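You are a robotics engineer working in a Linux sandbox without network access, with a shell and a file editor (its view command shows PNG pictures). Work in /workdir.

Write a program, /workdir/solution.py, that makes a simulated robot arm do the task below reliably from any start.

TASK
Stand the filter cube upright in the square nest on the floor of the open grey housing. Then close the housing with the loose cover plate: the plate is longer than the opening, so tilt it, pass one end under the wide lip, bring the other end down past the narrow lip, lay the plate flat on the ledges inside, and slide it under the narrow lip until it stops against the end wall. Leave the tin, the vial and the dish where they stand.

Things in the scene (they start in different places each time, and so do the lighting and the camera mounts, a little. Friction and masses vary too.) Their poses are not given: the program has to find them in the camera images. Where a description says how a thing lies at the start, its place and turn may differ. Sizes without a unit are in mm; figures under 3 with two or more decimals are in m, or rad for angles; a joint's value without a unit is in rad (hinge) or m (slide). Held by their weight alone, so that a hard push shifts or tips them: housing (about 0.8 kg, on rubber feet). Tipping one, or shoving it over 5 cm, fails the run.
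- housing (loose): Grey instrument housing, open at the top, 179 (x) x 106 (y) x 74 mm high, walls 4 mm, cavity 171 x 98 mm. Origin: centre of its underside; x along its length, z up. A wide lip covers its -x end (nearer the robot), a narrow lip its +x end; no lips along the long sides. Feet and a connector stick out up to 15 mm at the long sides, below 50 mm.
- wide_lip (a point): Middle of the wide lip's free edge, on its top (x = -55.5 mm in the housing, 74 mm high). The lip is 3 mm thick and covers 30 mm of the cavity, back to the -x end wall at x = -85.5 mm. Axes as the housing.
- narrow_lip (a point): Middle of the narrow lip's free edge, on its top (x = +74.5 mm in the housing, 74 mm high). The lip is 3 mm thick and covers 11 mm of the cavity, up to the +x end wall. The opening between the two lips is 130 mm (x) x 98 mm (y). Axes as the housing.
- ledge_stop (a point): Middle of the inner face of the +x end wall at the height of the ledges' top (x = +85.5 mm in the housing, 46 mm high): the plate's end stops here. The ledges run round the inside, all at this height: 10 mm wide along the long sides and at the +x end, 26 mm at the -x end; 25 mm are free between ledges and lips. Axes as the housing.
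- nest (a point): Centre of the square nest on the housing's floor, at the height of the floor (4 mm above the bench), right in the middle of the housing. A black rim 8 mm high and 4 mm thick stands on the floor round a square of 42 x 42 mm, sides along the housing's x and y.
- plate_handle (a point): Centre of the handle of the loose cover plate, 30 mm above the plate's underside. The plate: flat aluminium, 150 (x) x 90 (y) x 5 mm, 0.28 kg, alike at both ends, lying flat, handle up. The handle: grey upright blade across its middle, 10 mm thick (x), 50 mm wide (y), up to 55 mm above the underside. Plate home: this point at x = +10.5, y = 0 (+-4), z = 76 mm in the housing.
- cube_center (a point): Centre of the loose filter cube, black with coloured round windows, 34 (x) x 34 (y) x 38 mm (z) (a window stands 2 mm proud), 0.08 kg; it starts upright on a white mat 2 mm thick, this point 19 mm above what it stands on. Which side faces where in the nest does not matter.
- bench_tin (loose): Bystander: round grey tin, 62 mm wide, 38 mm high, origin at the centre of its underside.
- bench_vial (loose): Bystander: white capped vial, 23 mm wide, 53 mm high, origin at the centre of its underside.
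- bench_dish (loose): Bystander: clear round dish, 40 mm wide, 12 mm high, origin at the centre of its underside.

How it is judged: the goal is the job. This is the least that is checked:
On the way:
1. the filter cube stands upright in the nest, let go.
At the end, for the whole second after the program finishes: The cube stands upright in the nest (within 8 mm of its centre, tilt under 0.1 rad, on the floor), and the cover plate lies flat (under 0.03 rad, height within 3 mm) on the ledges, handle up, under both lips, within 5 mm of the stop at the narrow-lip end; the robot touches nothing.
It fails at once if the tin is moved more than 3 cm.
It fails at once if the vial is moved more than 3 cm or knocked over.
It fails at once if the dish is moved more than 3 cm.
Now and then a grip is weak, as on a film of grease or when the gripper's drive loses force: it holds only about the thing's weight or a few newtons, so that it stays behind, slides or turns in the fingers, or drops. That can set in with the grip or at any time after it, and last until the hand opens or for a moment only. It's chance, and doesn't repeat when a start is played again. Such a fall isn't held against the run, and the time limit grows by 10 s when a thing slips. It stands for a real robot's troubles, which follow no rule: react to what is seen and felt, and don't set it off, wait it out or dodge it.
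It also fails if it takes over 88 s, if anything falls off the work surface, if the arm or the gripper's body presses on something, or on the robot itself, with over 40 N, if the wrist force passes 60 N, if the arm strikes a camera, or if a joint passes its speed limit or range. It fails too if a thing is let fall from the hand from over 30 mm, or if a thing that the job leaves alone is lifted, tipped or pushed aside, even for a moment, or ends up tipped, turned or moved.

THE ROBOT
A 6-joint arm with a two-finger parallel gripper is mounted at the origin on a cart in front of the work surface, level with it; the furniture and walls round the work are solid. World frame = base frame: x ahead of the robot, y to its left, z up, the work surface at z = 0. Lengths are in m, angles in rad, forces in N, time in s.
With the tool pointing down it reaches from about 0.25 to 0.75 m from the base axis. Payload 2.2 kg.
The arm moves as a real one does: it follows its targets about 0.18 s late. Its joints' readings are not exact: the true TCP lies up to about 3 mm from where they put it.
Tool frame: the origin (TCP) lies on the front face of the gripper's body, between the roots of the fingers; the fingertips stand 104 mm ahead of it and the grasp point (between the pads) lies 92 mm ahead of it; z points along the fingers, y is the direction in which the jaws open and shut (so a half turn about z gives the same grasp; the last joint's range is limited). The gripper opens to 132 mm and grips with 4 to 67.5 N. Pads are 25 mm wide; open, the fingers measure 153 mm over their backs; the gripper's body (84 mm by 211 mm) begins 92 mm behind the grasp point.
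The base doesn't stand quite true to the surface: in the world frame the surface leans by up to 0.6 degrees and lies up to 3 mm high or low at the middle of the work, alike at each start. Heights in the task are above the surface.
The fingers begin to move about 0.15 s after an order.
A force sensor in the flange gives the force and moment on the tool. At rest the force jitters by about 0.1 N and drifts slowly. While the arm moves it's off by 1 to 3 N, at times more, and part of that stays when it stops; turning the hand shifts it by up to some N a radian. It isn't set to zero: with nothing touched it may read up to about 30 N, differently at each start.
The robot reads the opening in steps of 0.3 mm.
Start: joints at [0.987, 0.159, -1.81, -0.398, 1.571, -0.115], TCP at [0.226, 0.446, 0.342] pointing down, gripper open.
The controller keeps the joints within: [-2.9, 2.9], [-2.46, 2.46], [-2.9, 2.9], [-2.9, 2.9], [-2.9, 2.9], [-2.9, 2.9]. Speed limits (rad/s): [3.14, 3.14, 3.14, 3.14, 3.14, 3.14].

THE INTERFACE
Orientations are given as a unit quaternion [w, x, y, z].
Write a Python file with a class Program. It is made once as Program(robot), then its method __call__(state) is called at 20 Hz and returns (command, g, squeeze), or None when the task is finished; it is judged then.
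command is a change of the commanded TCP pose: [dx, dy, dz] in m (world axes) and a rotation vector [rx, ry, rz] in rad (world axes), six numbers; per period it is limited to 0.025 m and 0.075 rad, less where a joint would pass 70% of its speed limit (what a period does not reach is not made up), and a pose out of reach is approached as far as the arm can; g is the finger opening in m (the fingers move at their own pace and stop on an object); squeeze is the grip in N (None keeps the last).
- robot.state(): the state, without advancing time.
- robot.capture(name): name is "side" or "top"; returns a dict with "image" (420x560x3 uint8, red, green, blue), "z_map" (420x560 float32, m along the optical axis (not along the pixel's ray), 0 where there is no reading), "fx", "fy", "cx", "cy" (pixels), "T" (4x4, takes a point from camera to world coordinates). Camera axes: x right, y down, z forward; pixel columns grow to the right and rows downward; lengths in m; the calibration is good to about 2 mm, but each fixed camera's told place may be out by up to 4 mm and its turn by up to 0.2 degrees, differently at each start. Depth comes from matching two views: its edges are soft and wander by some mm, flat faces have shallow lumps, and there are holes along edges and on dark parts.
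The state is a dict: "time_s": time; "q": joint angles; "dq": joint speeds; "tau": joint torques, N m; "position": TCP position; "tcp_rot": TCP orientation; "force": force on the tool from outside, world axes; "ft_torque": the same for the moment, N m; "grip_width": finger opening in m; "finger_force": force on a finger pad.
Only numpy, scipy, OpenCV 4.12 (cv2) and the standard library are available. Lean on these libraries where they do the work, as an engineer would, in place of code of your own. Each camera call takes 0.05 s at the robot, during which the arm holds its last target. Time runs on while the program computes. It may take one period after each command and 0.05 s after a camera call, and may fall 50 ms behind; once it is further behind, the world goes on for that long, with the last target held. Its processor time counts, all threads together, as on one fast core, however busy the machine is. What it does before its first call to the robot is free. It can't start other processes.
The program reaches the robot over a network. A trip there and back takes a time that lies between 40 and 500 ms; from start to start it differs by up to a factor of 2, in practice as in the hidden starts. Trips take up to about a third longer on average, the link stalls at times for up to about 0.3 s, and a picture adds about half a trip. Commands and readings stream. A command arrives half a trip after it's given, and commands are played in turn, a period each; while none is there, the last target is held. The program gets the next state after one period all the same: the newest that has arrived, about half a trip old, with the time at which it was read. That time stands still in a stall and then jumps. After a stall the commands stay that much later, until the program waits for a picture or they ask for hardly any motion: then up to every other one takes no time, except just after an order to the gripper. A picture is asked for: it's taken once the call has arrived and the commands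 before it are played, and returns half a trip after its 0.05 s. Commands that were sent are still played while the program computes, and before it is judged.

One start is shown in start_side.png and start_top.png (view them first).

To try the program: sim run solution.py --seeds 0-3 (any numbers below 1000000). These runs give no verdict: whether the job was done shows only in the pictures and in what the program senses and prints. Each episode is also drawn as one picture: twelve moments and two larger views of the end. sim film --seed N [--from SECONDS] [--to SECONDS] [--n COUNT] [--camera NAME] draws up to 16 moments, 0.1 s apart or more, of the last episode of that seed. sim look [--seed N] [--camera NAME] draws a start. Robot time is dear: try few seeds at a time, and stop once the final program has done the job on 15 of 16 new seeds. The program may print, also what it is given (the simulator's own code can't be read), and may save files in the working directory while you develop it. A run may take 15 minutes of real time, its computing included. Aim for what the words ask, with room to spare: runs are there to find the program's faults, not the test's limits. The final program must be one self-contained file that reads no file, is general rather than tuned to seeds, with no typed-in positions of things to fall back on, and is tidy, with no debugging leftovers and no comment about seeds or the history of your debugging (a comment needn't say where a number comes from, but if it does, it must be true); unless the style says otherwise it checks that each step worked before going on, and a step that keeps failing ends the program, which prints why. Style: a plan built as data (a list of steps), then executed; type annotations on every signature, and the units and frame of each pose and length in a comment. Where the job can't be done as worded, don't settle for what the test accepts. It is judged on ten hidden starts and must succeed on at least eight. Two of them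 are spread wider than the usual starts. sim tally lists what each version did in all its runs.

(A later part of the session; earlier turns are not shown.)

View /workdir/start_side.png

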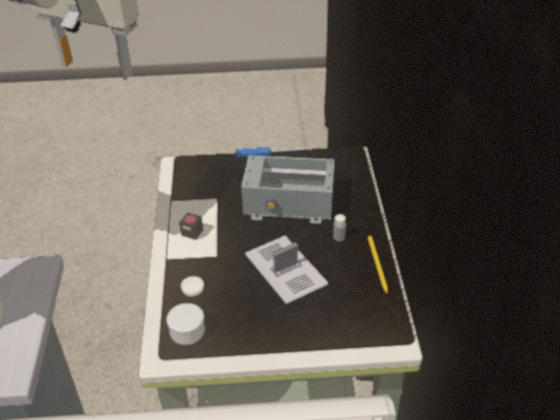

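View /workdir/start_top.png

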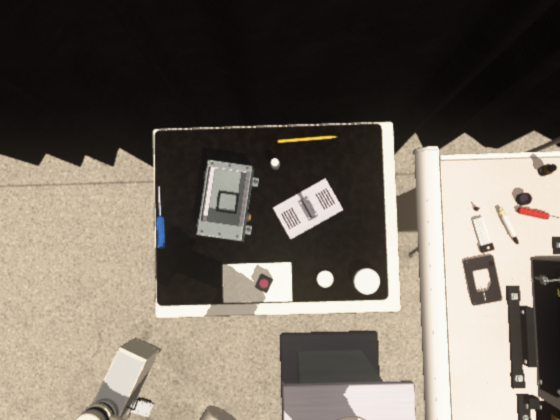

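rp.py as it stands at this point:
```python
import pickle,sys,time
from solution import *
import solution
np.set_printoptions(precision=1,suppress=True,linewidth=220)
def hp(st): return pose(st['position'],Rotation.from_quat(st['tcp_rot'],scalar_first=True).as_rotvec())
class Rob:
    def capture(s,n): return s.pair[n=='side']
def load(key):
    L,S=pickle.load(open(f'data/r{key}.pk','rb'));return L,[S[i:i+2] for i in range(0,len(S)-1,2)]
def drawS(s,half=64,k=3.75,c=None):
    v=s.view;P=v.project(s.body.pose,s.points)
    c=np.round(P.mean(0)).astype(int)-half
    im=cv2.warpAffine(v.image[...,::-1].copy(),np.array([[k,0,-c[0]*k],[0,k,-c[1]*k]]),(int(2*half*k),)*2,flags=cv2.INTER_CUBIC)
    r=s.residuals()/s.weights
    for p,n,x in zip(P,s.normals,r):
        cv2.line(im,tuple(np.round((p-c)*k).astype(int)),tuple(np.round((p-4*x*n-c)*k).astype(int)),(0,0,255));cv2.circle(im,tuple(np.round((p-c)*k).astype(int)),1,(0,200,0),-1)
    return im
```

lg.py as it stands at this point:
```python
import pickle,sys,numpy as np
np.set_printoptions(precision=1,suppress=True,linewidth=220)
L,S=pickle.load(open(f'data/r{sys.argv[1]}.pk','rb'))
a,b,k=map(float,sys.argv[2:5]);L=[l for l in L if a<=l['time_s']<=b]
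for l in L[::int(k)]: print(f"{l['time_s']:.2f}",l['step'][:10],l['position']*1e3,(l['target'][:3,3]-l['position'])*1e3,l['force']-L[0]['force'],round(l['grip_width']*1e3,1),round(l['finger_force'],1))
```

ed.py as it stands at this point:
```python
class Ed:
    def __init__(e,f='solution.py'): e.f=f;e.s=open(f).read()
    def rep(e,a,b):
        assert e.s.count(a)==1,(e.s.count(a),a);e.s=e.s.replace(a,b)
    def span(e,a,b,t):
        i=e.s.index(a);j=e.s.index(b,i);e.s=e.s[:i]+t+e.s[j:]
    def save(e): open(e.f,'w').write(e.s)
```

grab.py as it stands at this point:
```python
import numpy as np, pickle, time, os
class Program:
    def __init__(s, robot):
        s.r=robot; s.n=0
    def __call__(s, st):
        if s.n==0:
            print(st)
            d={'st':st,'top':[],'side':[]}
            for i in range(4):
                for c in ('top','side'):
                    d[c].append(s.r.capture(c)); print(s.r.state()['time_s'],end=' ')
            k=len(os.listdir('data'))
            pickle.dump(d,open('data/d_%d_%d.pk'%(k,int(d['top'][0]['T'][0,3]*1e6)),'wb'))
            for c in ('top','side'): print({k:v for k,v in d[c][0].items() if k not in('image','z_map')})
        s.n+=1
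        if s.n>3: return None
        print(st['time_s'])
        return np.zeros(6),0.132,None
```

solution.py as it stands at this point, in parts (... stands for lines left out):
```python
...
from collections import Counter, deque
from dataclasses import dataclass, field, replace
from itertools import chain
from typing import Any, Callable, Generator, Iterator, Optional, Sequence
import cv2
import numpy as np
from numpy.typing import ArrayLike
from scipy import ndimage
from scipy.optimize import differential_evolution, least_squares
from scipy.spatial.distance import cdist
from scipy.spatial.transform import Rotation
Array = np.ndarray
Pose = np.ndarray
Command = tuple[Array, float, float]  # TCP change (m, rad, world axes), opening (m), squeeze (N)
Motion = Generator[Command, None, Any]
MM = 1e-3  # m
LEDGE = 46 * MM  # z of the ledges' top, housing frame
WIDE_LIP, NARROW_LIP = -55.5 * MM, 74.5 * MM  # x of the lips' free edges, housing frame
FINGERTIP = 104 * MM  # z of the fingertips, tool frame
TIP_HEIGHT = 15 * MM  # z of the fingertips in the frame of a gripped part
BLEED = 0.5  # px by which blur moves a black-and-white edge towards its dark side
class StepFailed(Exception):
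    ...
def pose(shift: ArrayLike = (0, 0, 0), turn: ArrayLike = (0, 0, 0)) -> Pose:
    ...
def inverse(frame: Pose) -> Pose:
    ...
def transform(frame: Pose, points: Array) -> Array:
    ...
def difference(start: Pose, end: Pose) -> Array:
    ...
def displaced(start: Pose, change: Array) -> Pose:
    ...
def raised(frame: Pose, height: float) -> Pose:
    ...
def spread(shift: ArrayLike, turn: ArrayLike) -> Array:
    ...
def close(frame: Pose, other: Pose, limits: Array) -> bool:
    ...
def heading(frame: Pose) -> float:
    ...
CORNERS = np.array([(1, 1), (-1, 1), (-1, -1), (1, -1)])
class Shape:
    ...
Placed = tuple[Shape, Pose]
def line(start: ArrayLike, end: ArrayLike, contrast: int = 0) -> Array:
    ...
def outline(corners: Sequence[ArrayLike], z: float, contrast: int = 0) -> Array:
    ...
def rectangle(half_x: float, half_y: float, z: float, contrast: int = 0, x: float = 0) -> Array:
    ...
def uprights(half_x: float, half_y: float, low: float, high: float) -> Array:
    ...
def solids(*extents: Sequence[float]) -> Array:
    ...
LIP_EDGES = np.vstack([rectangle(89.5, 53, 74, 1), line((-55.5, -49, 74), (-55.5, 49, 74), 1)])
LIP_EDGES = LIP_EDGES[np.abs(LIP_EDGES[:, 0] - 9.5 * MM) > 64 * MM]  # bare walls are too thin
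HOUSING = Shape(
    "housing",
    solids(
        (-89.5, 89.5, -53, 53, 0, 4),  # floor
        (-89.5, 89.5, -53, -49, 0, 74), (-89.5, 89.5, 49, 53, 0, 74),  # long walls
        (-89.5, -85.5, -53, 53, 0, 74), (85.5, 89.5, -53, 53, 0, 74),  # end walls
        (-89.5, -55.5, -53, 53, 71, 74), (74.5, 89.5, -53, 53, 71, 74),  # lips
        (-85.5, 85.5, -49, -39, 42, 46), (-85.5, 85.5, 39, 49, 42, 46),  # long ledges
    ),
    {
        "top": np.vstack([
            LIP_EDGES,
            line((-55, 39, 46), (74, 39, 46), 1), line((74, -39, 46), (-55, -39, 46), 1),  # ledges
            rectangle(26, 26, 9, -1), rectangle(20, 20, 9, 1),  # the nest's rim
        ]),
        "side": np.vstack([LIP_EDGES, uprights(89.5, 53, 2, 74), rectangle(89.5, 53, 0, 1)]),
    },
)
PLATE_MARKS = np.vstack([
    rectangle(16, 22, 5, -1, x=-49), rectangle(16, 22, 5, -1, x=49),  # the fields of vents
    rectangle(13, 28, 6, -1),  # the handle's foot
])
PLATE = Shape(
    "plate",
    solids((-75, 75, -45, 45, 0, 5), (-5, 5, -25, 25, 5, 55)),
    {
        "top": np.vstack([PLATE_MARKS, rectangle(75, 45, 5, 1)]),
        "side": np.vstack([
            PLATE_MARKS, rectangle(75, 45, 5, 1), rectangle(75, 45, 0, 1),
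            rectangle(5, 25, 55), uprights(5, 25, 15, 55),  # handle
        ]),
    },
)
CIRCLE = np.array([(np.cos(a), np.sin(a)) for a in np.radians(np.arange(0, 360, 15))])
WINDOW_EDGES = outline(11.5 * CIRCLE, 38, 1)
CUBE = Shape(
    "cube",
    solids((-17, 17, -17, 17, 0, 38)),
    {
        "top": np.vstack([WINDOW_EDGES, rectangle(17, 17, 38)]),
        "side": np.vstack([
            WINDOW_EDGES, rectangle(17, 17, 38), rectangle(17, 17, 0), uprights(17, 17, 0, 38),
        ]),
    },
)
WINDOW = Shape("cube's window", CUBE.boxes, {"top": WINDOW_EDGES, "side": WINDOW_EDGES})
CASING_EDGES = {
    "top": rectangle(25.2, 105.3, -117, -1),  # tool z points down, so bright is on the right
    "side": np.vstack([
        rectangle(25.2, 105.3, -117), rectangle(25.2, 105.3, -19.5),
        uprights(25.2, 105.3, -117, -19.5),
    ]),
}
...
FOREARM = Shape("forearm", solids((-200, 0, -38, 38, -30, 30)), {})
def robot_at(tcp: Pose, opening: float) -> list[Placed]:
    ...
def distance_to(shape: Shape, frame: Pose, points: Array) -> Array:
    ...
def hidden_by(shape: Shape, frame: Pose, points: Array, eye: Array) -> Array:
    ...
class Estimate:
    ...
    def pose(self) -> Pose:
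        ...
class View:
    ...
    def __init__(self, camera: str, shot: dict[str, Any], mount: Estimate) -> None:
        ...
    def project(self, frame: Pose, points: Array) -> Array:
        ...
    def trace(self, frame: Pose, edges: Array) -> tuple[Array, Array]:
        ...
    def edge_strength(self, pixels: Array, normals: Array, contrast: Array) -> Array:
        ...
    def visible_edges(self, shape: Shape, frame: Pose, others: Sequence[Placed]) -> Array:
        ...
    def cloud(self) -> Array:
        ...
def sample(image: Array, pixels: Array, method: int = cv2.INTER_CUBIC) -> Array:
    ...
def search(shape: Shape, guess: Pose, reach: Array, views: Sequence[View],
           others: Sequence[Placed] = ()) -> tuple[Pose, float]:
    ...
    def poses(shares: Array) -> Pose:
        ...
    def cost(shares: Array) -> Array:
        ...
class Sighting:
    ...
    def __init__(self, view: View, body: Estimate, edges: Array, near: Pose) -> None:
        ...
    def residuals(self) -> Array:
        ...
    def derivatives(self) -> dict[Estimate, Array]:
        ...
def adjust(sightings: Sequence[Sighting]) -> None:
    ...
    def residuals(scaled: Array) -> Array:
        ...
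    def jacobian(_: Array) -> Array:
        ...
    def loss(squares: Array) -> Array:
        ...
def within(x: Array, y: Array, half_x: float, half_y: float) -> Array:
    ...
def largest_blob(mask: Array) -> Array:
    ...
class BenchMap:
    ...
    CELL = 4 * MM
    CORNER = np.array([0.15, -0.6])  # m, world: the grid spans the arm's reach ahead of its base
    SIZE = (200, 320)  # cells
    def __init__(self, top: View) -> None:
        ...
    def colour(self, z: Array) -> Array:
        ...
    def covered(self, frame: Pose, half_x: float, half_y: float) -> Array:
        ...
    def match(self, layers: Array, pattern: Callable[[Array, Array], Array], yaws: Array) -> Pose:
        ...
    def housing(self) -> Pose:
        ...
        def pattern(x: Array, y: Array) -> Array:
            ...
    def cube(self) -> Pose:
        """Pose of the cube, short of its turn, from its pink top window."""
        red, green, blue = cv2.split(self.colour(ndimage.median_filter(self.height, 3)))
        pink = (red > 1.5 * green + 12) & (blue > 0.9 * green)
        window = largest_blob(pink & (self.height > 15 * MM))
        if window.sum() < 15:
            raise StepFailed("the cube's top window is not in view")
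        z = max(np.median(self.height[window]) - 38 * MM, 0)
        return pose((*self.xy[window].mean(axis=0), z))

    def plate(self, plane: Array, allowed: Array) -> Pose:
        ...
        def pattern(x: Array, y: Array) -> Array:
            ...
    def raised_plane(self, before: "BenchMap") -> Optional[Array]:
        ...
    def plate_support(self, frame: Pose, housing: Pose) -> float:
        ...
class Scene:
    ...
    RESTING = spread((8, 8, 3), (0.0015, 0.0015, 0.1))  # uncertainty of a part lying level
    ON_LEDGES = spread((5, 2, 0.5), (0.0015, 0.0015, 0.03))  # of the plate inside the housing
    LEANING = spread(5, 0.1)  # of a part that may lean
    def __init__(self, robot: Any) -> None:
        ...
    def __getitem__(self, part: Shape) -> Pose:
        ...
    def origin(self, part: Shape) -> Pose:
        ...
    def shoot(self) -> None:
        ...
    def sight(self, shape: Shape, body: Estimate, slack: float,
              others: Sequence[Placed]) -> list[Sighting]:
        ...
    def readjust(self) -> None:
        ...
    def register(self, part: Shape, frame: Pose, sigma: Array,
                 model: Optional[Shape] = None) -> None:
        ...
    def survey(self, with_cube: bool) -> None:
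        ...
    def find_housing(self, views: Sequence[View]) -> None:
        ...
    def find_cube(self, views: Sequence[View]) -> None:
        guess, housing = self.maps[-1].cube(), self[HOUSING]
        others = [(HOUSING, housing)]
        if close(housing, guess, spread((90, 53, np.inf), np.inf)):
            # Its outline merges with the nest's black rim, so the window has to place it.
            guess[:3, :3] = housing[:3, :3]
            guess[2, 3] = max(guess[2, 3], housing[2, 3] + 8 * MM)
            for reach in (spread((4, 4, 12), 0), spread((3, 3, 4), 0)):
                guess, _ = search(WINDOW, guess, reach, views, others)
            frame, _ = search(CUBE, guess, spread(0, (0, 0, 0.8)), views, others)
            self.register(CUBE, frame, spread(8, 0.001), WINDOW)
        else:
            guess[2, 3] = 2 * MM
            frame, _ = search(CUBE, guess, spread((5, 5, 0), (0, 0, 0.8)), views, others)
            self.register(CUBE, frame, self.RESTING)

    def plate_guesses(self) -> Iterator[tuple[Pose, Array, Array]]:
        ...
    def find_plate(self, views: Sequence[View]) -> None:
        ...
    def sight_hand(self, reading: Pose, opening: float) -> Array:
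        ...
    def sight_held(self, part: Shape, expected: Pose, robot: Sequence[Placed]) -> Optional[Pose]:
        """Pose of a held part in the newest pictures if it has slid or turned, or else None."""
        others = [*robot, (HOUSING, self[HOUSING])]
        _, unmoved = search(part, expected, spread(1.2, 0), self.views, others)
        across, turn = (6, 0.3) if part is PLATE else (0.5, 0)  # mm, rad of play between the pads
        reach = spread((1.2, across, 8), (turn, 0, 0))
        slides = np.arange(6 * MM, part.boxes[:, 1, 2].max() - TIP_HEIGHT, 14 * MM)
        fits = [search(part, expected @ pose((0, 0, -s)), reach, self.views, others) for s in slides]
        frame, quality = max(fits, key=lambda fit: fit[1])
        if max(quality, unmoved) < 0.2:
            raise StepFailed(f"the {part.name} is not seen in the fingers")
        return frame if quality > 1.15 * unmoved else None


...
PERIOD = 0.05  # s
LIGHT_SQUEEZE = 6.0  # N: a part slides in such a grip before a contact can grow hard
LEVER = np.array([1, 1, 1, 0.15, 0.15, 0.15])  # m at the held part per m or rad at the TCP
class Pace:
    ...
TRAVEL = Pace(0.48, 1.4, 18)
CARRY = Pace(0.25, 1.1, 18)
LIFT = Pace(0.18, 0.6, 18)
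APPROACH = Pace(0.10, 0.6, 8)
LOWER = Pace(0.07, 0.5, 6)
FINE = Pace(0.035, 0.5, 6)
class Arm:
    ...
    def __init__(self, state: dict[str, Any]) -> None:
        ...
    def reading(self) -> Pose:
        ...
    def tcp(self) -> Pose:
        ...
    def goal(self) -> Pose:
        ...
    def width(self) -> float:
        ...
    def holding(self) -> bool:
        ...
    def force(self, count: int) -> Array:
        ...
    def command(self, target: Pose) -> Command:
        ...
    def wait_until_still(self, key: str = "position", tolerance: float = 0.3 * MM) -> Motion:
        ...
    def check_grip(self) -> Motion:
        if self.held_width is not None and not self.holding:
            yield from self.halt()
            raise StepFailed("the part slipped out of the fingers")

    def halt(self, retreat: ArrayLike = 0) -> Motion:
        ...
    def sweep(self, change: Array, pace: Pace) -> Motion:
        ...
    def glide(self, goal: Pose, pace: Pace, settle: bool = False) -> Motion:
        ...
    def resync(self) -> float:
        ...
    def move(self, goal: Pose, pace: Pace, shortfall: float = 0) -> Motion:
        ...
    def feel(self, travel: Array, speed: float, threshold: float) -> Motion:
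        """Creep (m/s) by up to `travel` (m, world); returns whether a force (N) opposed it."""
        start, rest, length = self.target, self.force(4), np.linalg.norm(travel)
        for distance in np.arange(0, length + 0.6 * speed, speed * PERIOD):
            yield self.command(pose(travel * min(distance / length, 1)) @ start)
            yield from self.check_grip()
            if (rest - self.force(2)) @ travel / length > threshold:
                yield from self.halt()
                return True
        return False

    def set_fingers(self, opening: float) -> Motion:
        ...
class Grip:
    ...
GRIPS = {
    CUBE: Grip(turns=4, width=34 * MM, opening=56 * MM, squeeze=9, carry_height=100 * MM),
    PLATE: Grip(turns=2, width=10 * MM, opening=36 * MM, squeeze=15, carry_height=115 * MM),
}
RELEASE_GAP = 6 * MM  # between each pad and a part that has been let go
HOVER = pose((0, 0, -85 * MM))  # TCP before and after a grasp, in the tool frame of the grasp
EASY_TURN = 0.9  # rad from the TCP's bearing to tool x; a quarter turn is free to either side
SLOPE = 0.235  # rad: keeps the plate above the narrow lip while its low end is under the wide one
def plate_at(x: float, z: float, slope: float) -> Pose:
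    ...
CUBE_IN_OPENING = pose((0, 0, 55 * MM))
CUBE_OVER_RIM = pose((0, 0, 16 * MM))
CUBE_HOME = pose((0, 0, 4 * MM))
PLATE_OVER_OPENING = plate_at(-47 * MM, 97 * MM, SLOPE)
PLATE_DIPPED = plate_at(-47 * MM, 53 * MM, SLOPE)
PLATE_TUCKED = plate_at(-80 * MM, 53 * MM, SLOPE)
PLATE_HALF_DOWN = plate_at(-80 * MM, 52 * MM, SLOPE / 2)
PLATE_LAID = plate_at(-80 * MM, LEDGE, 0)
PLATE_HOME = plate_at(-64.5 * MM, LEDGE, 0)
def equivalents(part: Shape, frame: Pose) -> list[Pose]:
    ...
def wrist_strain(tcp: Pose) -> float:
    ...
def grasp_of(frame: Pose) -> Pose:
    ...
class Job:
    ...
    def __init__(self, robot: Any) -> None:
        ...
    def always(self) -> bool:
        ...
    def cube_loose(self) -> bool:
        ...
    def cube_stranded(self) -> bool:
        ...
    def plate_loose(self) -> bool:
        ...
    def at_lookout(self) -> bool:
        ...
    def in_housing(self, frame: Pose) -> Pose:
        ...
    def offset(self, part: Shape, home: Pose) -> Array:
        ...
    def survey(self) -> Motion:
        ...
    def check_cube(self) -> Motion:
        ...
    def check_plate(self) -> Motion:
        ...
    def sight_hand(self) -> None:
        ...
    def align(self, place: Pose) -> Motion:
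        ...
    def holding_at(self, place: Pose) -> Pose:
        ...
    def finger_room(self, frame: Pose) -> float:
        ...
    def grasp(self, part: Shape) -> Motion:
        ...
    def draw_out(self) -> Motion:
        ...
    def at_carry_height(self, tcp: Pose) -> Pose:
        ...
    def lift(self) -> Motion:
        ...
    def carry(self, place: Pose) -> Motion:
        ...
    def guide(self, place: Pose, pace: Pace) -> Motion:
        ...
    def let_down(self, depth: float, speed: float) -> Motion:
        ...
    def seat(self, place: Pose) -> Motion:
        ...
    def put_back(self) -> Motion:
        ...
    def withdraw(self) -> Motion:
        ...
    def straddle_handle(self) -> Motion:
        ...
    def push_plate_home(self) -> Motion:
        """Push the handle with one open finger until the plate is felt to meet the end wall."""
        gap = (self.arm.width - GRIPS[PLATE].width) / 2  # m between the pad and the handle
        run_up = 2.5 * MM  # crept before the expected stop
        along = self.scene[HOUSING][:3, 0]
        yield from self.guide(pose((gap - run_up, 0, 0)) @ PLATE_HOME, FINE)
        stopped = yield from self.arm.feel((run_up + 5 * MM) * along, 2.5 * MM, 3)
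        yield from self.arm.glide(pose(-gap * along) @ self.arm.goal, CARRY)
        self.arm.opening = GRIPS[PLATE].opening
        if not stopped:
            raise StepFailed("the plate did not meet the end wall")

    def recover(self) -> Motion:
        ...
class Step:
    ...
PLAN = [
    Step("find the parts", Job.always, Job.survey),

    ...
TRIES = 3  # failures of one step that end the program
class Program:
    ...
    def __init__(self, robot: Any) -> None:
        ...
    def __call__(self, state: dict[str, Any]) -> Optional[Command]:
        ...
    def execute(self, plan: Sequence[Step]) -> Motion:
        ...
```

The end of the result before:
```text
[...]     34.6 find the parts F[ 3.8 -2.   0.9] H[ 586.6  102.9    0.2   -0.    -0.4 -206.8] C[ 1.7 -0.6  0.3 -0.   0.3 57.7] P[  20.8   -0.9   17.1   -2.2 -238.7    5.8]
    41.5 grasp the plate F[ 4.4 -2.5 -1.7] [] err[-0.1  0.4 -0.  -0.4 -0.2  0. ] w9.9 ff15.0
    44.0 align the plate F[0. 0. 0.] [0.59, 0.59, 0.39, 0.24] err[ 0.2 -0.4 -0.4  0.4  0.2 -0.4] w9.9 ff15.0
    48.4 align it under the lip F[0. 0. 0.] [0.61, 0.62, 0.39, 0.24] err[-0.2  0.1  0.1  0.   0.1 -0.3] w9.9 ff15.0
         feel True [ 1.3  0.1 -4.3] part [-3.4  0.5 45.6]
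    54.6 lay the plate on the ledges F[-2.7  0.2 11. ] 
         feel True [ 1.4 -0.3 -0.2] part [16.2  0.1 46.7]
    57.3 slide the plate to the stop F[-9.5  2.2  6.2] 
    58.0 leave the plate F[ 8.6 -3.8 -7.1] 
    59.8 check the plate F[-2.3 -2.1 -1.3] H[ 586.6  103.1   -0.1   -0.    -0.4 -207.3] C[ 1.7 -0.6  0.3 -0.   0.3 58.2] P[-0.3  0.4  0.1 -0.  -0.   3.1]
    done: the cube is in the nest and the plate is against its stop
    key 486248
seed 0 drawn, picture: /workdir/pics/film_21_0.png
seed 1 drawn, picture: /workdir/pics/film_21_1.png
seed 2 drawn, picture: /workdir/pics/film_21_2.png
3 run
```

```bash
cd /workdir; sim film --seed 0 --from 9.9 --to 11.4 --n 12; cat > t11.py <<'E'
from rp import *
L,P=load(499497);A=[]
for s in P[-1]:
    x=np.linalg.inv(s['T'])@np.r_[.5,.07,.03,1];u=x[0]/x[2]*s['fx']+s['cx'];v=x[1]/x[2]*s['fy']+s['cy']
    A.append(cv2.resize(cv2.getRectSubPix(s['image'],(150,150),(round(u)+.5,round(v)+.5))[...,::-1],(750,750),interpolation=cv2.INTER_CUBIC))
cv2.imwrite('v.png',np.hstack(A))
E
python3 t11.py; python3 lg.py 501749 36.5 40.6 3
```

View /workdir/v.png

```text
picture: /workdir/pics/part_0_0.png
36.52 pass under [547.2 325.4 187.3] [-7.4 -1.8 -0.8] [0. 0. 0.] 9.9 15.0
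36.67 pass under [545.9 324.7 185.9] [-10.6  -2.2   0.7] [0.3 0.1 1.2] 9.9 15.0
36.81 pass under [542.8 324.2 183.1] [-12.5  -2.9   3.4] [-0.3 -0.1 -1. ] 9.9 15.0
36.96 pass under [539.1 323.5 184.5] [-13.7  -3.4   2.1] [0.3 0.3 0.9] 9.9 15.0
37.12 pass under [534.5 322.5 186.5] [-13.4  -3.4   0. ] [ 0.2  0.2 -0.5] 9.9 15.0
37.27 pass under [529.8 321.6 188.3] [-12.2  -3.2  -1.7] [0.6 0.2 3.4] 10.4 8.3
37.41 pass under [525.6 320.4 188.4] [-10.1  -2.6  -1.8] [1.3 1.3 4.8] 10.4 15.0
37.55 pass under [521.4 319.4 188. ] [-6.3 -1.7 -1.5] [1.2 0.7 4.5] 10.4 15.0
37.72 pass under [517.6 318.5 187.7] [-2.5 -0.8 -1.2] [1.4 0.9 4.2] 10.4 15.0
37.84 pass under [515.9 318.1 187.6] [-0.9 -0.4 -1.1] [1.1 0.3 4.8] 10.7 15.0
38.02 pass under [515.3 318.  187.5] [-0.3 -0.3 -1. ] [1.  0.4 4.6] 10.7 15.0
38.16 pass under [515.3 318.  187.5] [-0.2 -0.2 -0.9] [1.  0.7 4.5] 10.7 15.0
39.25 align it u [515.2 318.  187.5] [-0.4 -0.6  0.9] [1.6 0.6 4.5] 10.7 15.0
39.40 align it u [515.2 317.9 187.4] [-1.  -1.5  5. ] [1.4 0.7 4.8] 10.7 15.0
39.55 align it u [515.  317.8 187.8] [-1.4 -2.4  9.2] [-0.   0.5  3.4] 10.4 15.0
39.69 align it u [514.4 318.1 190.7] [-1.2 -3.3  9.1] [ 0.5 -0.3  1.8] 9.9 15.0
39.85 align it u [512.6 318.6 194.3] [ 0.6 -3.8  5.7] [-0.5  0.  -0.5] 9.9 15.0
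40.01 align it u [512.1 317.8 198.8] [ 1.  -3.   1.2] [-0.4 -0.1 -0.8] 9.9 15.0
40.16 align it u [512.7 316.2 200.7] [ 0.5 -1.4 -0.7] [0.  0.7 0.3] 9.9 15.0
40.31 align it u [513.  315.3 200.7] [ 0.1 -0.5 -0.8] [-0.   0.4 -0. ] 9.9 15.0
40.46 align it u [513.2 315.1 200.8] [-0.1 -0.3 -0.8] [-0.   0.1 -0. ] 9.9 15.0
40.60 pass the n [513.3 315.  200.7] [-0.  -0.2 -0.8] [-0.2  0.5  0.1] 9.9 15.0
```

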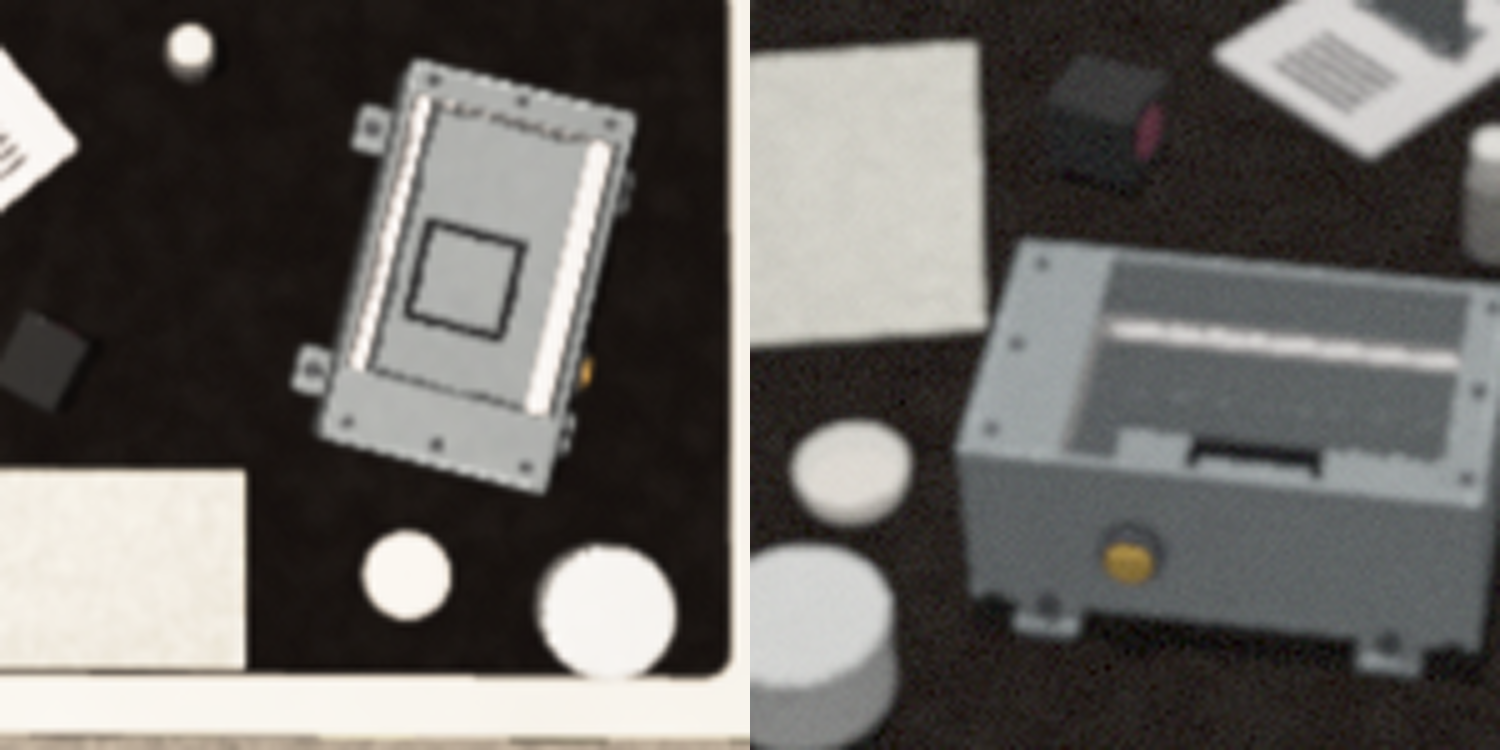

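```bash
cd /workdir; python3 - <<'E'
from ed import Ed
e=Ed()
e.rep("(6, 0.3) if part","(5, 0.15) if part")
e.rep("the cube's top window is not in view","the cube's top window is not in view: it may lie on its side")
e.rep("run_up = 2.5 * MM","run_up = 3 * MM")
e.rep("yield from self.guide(pose((gap - run_up, 0, 0)) @ PLATE_HOME, FINE)","yield from self.arm.move(self.holding_at(pose((gap - run_up, 0, 0)) @ PLATE_HOME), FINE)")
e.rep("""            yield from self.halt()
            raise StepFailed("the part slipped""","""            if self.target[2, 3] < self.reading[2, 3] - 2 * MM:  # do not come down on top of it
                yield from self.halt()
            raise StepFailed("the part slipped""")
e.rep("""            frame, _ = search(CUBE, guess, spread(0, (0, 0, 0.8)), views, others)
""","""            (square, plain), (turned, best) = (
                search(CUBE, guess, spread(0, (0, 0, yaw)), views, others) for yaw in (0.05, 0.8))
            frame = turned if best > CLEARLY_BETTER * plain else square
""")
e.rep("quality > 1.15 * unmoved","quality > CLEARLY_BETTER * unmoved")
e.rep("the scene\n\n","the scene\n\nCLEARLY_BETTER = 1.15  # by this factor a fit must beat that of the expected pose to replace it\n\n")
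e.save()
E
cat > grab.py <<'E'
import numpy as np, pickle
class Program:
    def __init__(s, robot): s.r=robot
    def __call__(s, st):
        p=[s.r.capture(c) for c in ('top','side')];k=int(p[0]['T'][0,3]*1e6)
        pickle.dump(p,open(f'data/p{k}.pk','wb'));print(k)
E
sim run grab.py --seeds 100-129 | grep -A3 "^seed.*ran" | grep -E "^seed.*ran|^ +[0-9]+$" | awk '/^seed/{s=$2;next}{print s,$1}' > data/keys.txt
cat > t12.py <<'E'
from rp import *
A=[]
for ln in open('data/keys.txt'):
    sd,k=ln.split();r=Rob();r.pair=pickle.load(open(f'data/p{k}.pk','rb'));r.state=lambda:L[0];L=load(499497)[0];j=Job(r);sc=j.scene
    try: sc.survey(True)
    except StepFailed as x: print(sd,x);continue
    room=[]
    for part in CUBE,PLATE:
        j.part=part;room+=[j.finger_room(f)*1e3 for f in equivalents(part,sc[part])[:GRIPS[part].turns//2]]
    print(sd,*[np.r_[sc[s][:3,3]*1e3,np.degrees(heading(sc[s]))] for s in(HOUSING,PLATE,CUBE)],round(sc.maps[0].plate_support(sc[PLATE],sc[HOUSING]),2),np.round(room),sc.maps[0].bench.sum(),'%.2f'%max(np.median(np.abs(s.residuals()/s.weights)) for g in sc.part_sightings.values() for s in g))
    v=sc.views[0];im=cv2.resize(v.image[110:330,140:410,::-1],None,fx=1.2,fy=1.2)
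    for s in sc.part_sightings:
        for p in v.project(sc[s],s.edges['top'][:,:3]): im[int((p[1]-109.5)*1.2),int((p[0]-139.5)*1.2)]=(0,255,0)
    A.append(im)
A+=[A[0]*0]*6
cv2.imwrite('v.png',np.vstack([np.hstack(A[i:i+6]) for i in range(0,30,6)]))
# reach of the arm from logged joints
L=[l for k in (501749,'old499497',486248) for l in load(k)[0][::5]]
q=np.array([l['q'] for l in L]);P=np.array([l['position'] for l in L]);rr=P[:,0]*np.cos(q[:,0])+P[:,1]*np.sin(q[:,0])
a=np.c_[-q[:,1],-q[:,1]+q[:,2],-q[:,1]+q[:,2]-q[:,3],0*rr];c=np.linalg.lstsq(np.exp(1j*a),rr+1j*P[:,2])[0];print(np.abs(c)*1e3,np.abs(np.exp(1j*a)@c-rr-1j*P[:,2]).max())
o=c[3]+c[2]*-1j
for z in(.12,.21,.235): print(z,np.hypot(o.real+np.sqrt((abs(c[0])+abs(c[1]))**2-(z-o.imag)**2),.057))
E
OMP_NUM_THREADS=1 python3 t12.py
```

View /workdir/v.png

```text
100: [543.2  58.8  -0.2 -13. ] [584.8 223.1  -2.  -79.9] [400.6 265.6   0.5  -1.5] 0.99 [ 5.  8. 73.] 17895 0.45
101: [630.2 222.2  -1.2   2.7] [550.   15.2  -0.7  33.3] [395.2 176.9  -0.6  21.3] 1.0 [15.  5. 53.] 17366 0.41
102: [571.2  51.9  -0.3  -5.8] [581.9 232.5  -2.2  64. ] [394.4 169.7  -0.4  34.7] 0.98 [27.  3. 61.] 17861 0.50
103: [581.7 222.3  -0.2  10.3] [578.7   3.7  -0.7  65.9] [391.  251.5   1.4  -0.9] 0.99 [11. 15. 81.] 17591 0.44
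104: [563.9  -5.5  -0.5 -10.6] [538.7 273.4  -2.5 -54.6] [385.2 257.7   1.4  -9.7] 0.98 [55. 20. 85.] 17490 0.46
105: [541.2  58.   -0.4   0.2] [551.7 238.6  -1.5   5.3] [416.2 233.4   0.2   3.1] 0.95 [32.  5. 67.] 17648 0.39
106: [607.6 244.8  -0.8  -0.9] [572.1  61.8  -0.8  81.8] [408.3 201.7   0.5  -9. ] 0.98 [54. 86. 68.] 17672 0.41
107: [618.2  31.3   0.1   6.8] [571.  217.8  -2.   27.6] [416.6 198.4  -0.8  42.5] 0.95 [23. 15. 68.] 17663 0.61
108: [632.3  29.2   0.3  -4.2] [646.1 237.6  -0.5  20.4] [402.  186.5   0.8  16. ] 1.0 [47. 14. 99.] 17284 0.34
109: [569.2 294.   -1.1  -4.8] [573.2  32.9  -0.2 -33.9] [408.3 177.1   0.4  20.4] 0.95 [ 9. 21. 67.] 17853 0.59
110: [562.  308.9  -1.5   0.1] [613.2  35.4   0.4 -50.7] [401.8 230.3   0.3  23.3] 0.96 [37. 34. 63.] 17258 0.43
111: [618.1  20.    0.3   4.5] [630.9 205.   -0.4 -43.6] [412.  209.9   0.3 -20. ] 0.99 [34. 18. 61.] 17312 0.50
112: [567.2 115.6  -0.3 -13.8] [641.7 264.1  -1.6 -33.2] [398.  248.    1.3  -0.2] 1.0 [11.  6. 69.] 17991 0.38
113: [553.7 -19.2   0.    3.3] [579.4 276.1  -1.6  51.8] [396.4 194.   -0.   17.2] 0.94 [38.  6. 74.] 17475 0.43
114: [578.3 338.7  -1.    5.8] [522.4  25.9   0.3 -89.7] [386.2 262.    1.6  20.3] 0.99 [16.  6. 58.] 17920 0.43
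115: [548.7 317.6  -1.2   9.1] [548.1 131.1  -1.  -71. ] [401.4 202.2   0.7 -45.2] 1.0 [37. 16. 73.] 17407 0.46
116: [577.6 136.1  -0.2  12.9] [614.  341.7  -0.9  -6.5] [416.6 211.6  -0.2 -23.2] 0.97 [36. 33. 73.] 17702 0.58
117: [563.6  56.8  -0.2  -4. ] [583.2 231.9  -1.3 -47.2] [388.6 227.2   0.6  28.8] 1.0 [ 3.  8. 63.] 17798 0.42
118: [607.7 229.9  -0.7  -8.2] [641.4  -7.3   0.1   0.7] [412.3 176.    0.7   9. ] 1.0 [41. 13. 65.] 17802 0.51
119: [563.3  33.5   0.1 -10.1] [565.  293.5  -0.5 -32.7] [405.7 205.    0.2  -2.8] 1.0 [13.  5. 73.] 17801 0.46
120: [587.5  -1.6  -0.2   4.5] [556.7 247.8  -2.4  31. ] [394.9 176.8  -0.5  13.1] 0.98 [ 8. 11. 80.] 17877 0.44
121: [550.2   3.    0.4   2.3] [593.7 281.1  -1.   85.9] [392.3 233.7   0.8 -28. ] 1.0 [18. 14. 76.] 17834 0.70
122: [622.9  88.4   0.1  -8.4] [606.4 258.4  -1.4  16.4] [390.5 171.    0.8 -37.9] 0.98 [ 6.  6. 66.] 17535 0.57
123: [568.  309.9  -0.7  -9.1] [613.4  48.   -0.6  20.7] [415.  212.4   1.  -24.9] 0.95 [38.  6. 89.] 17618 0.51
124: [557.5 291.9  -1.5   7. ] [582.2   3.4  -1.  -44.6] [392.9 269.3   0.8  -9.1] 0.97 [30. 21. 65.] 17472 0.35
125: [604.7 103.8   0.7  -9.2] [589.4 308.4  -1.5 -40.6] [419.9 260.9   1.2  -1.5] 1.0 [59. 48. 76.] 18286 0.43
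126: [592.5  71.   -0.1  13.8] [545.4 265.5  -2.2 -45.7] [419.4 255.5   0.7   2.4] 0.99 [23. 13. 72.] 17441 0.40
127: [549.1  12.2   0.7  11.7] [601.8 356.4  -1.5  33. ] [417.9 194.2   1.2   4.5] 0.94 [16.  6. 77.] 17745 0.37
128: [584.5 228.4  -0.7  -2.7] [488.6  47.3  -0.3 -74. ] [411.9 171.6   0.  -44.3] 0.94 [ 5. 22. 66.] 17624 0.47
129: [559.1 259.4  -0.9  11.4] [567.   56.9  -0.6  48.1] [392.6 164.9   0.7 -15.1] 1.0 [10. 30. 59.] 17836 0.39
[370.9 293.3 230.9 247. ] 0.0004346328877974366
0.12 0.8330889346199614
0.21 0.8227903830296673
0.235 0.8176918637046497
```

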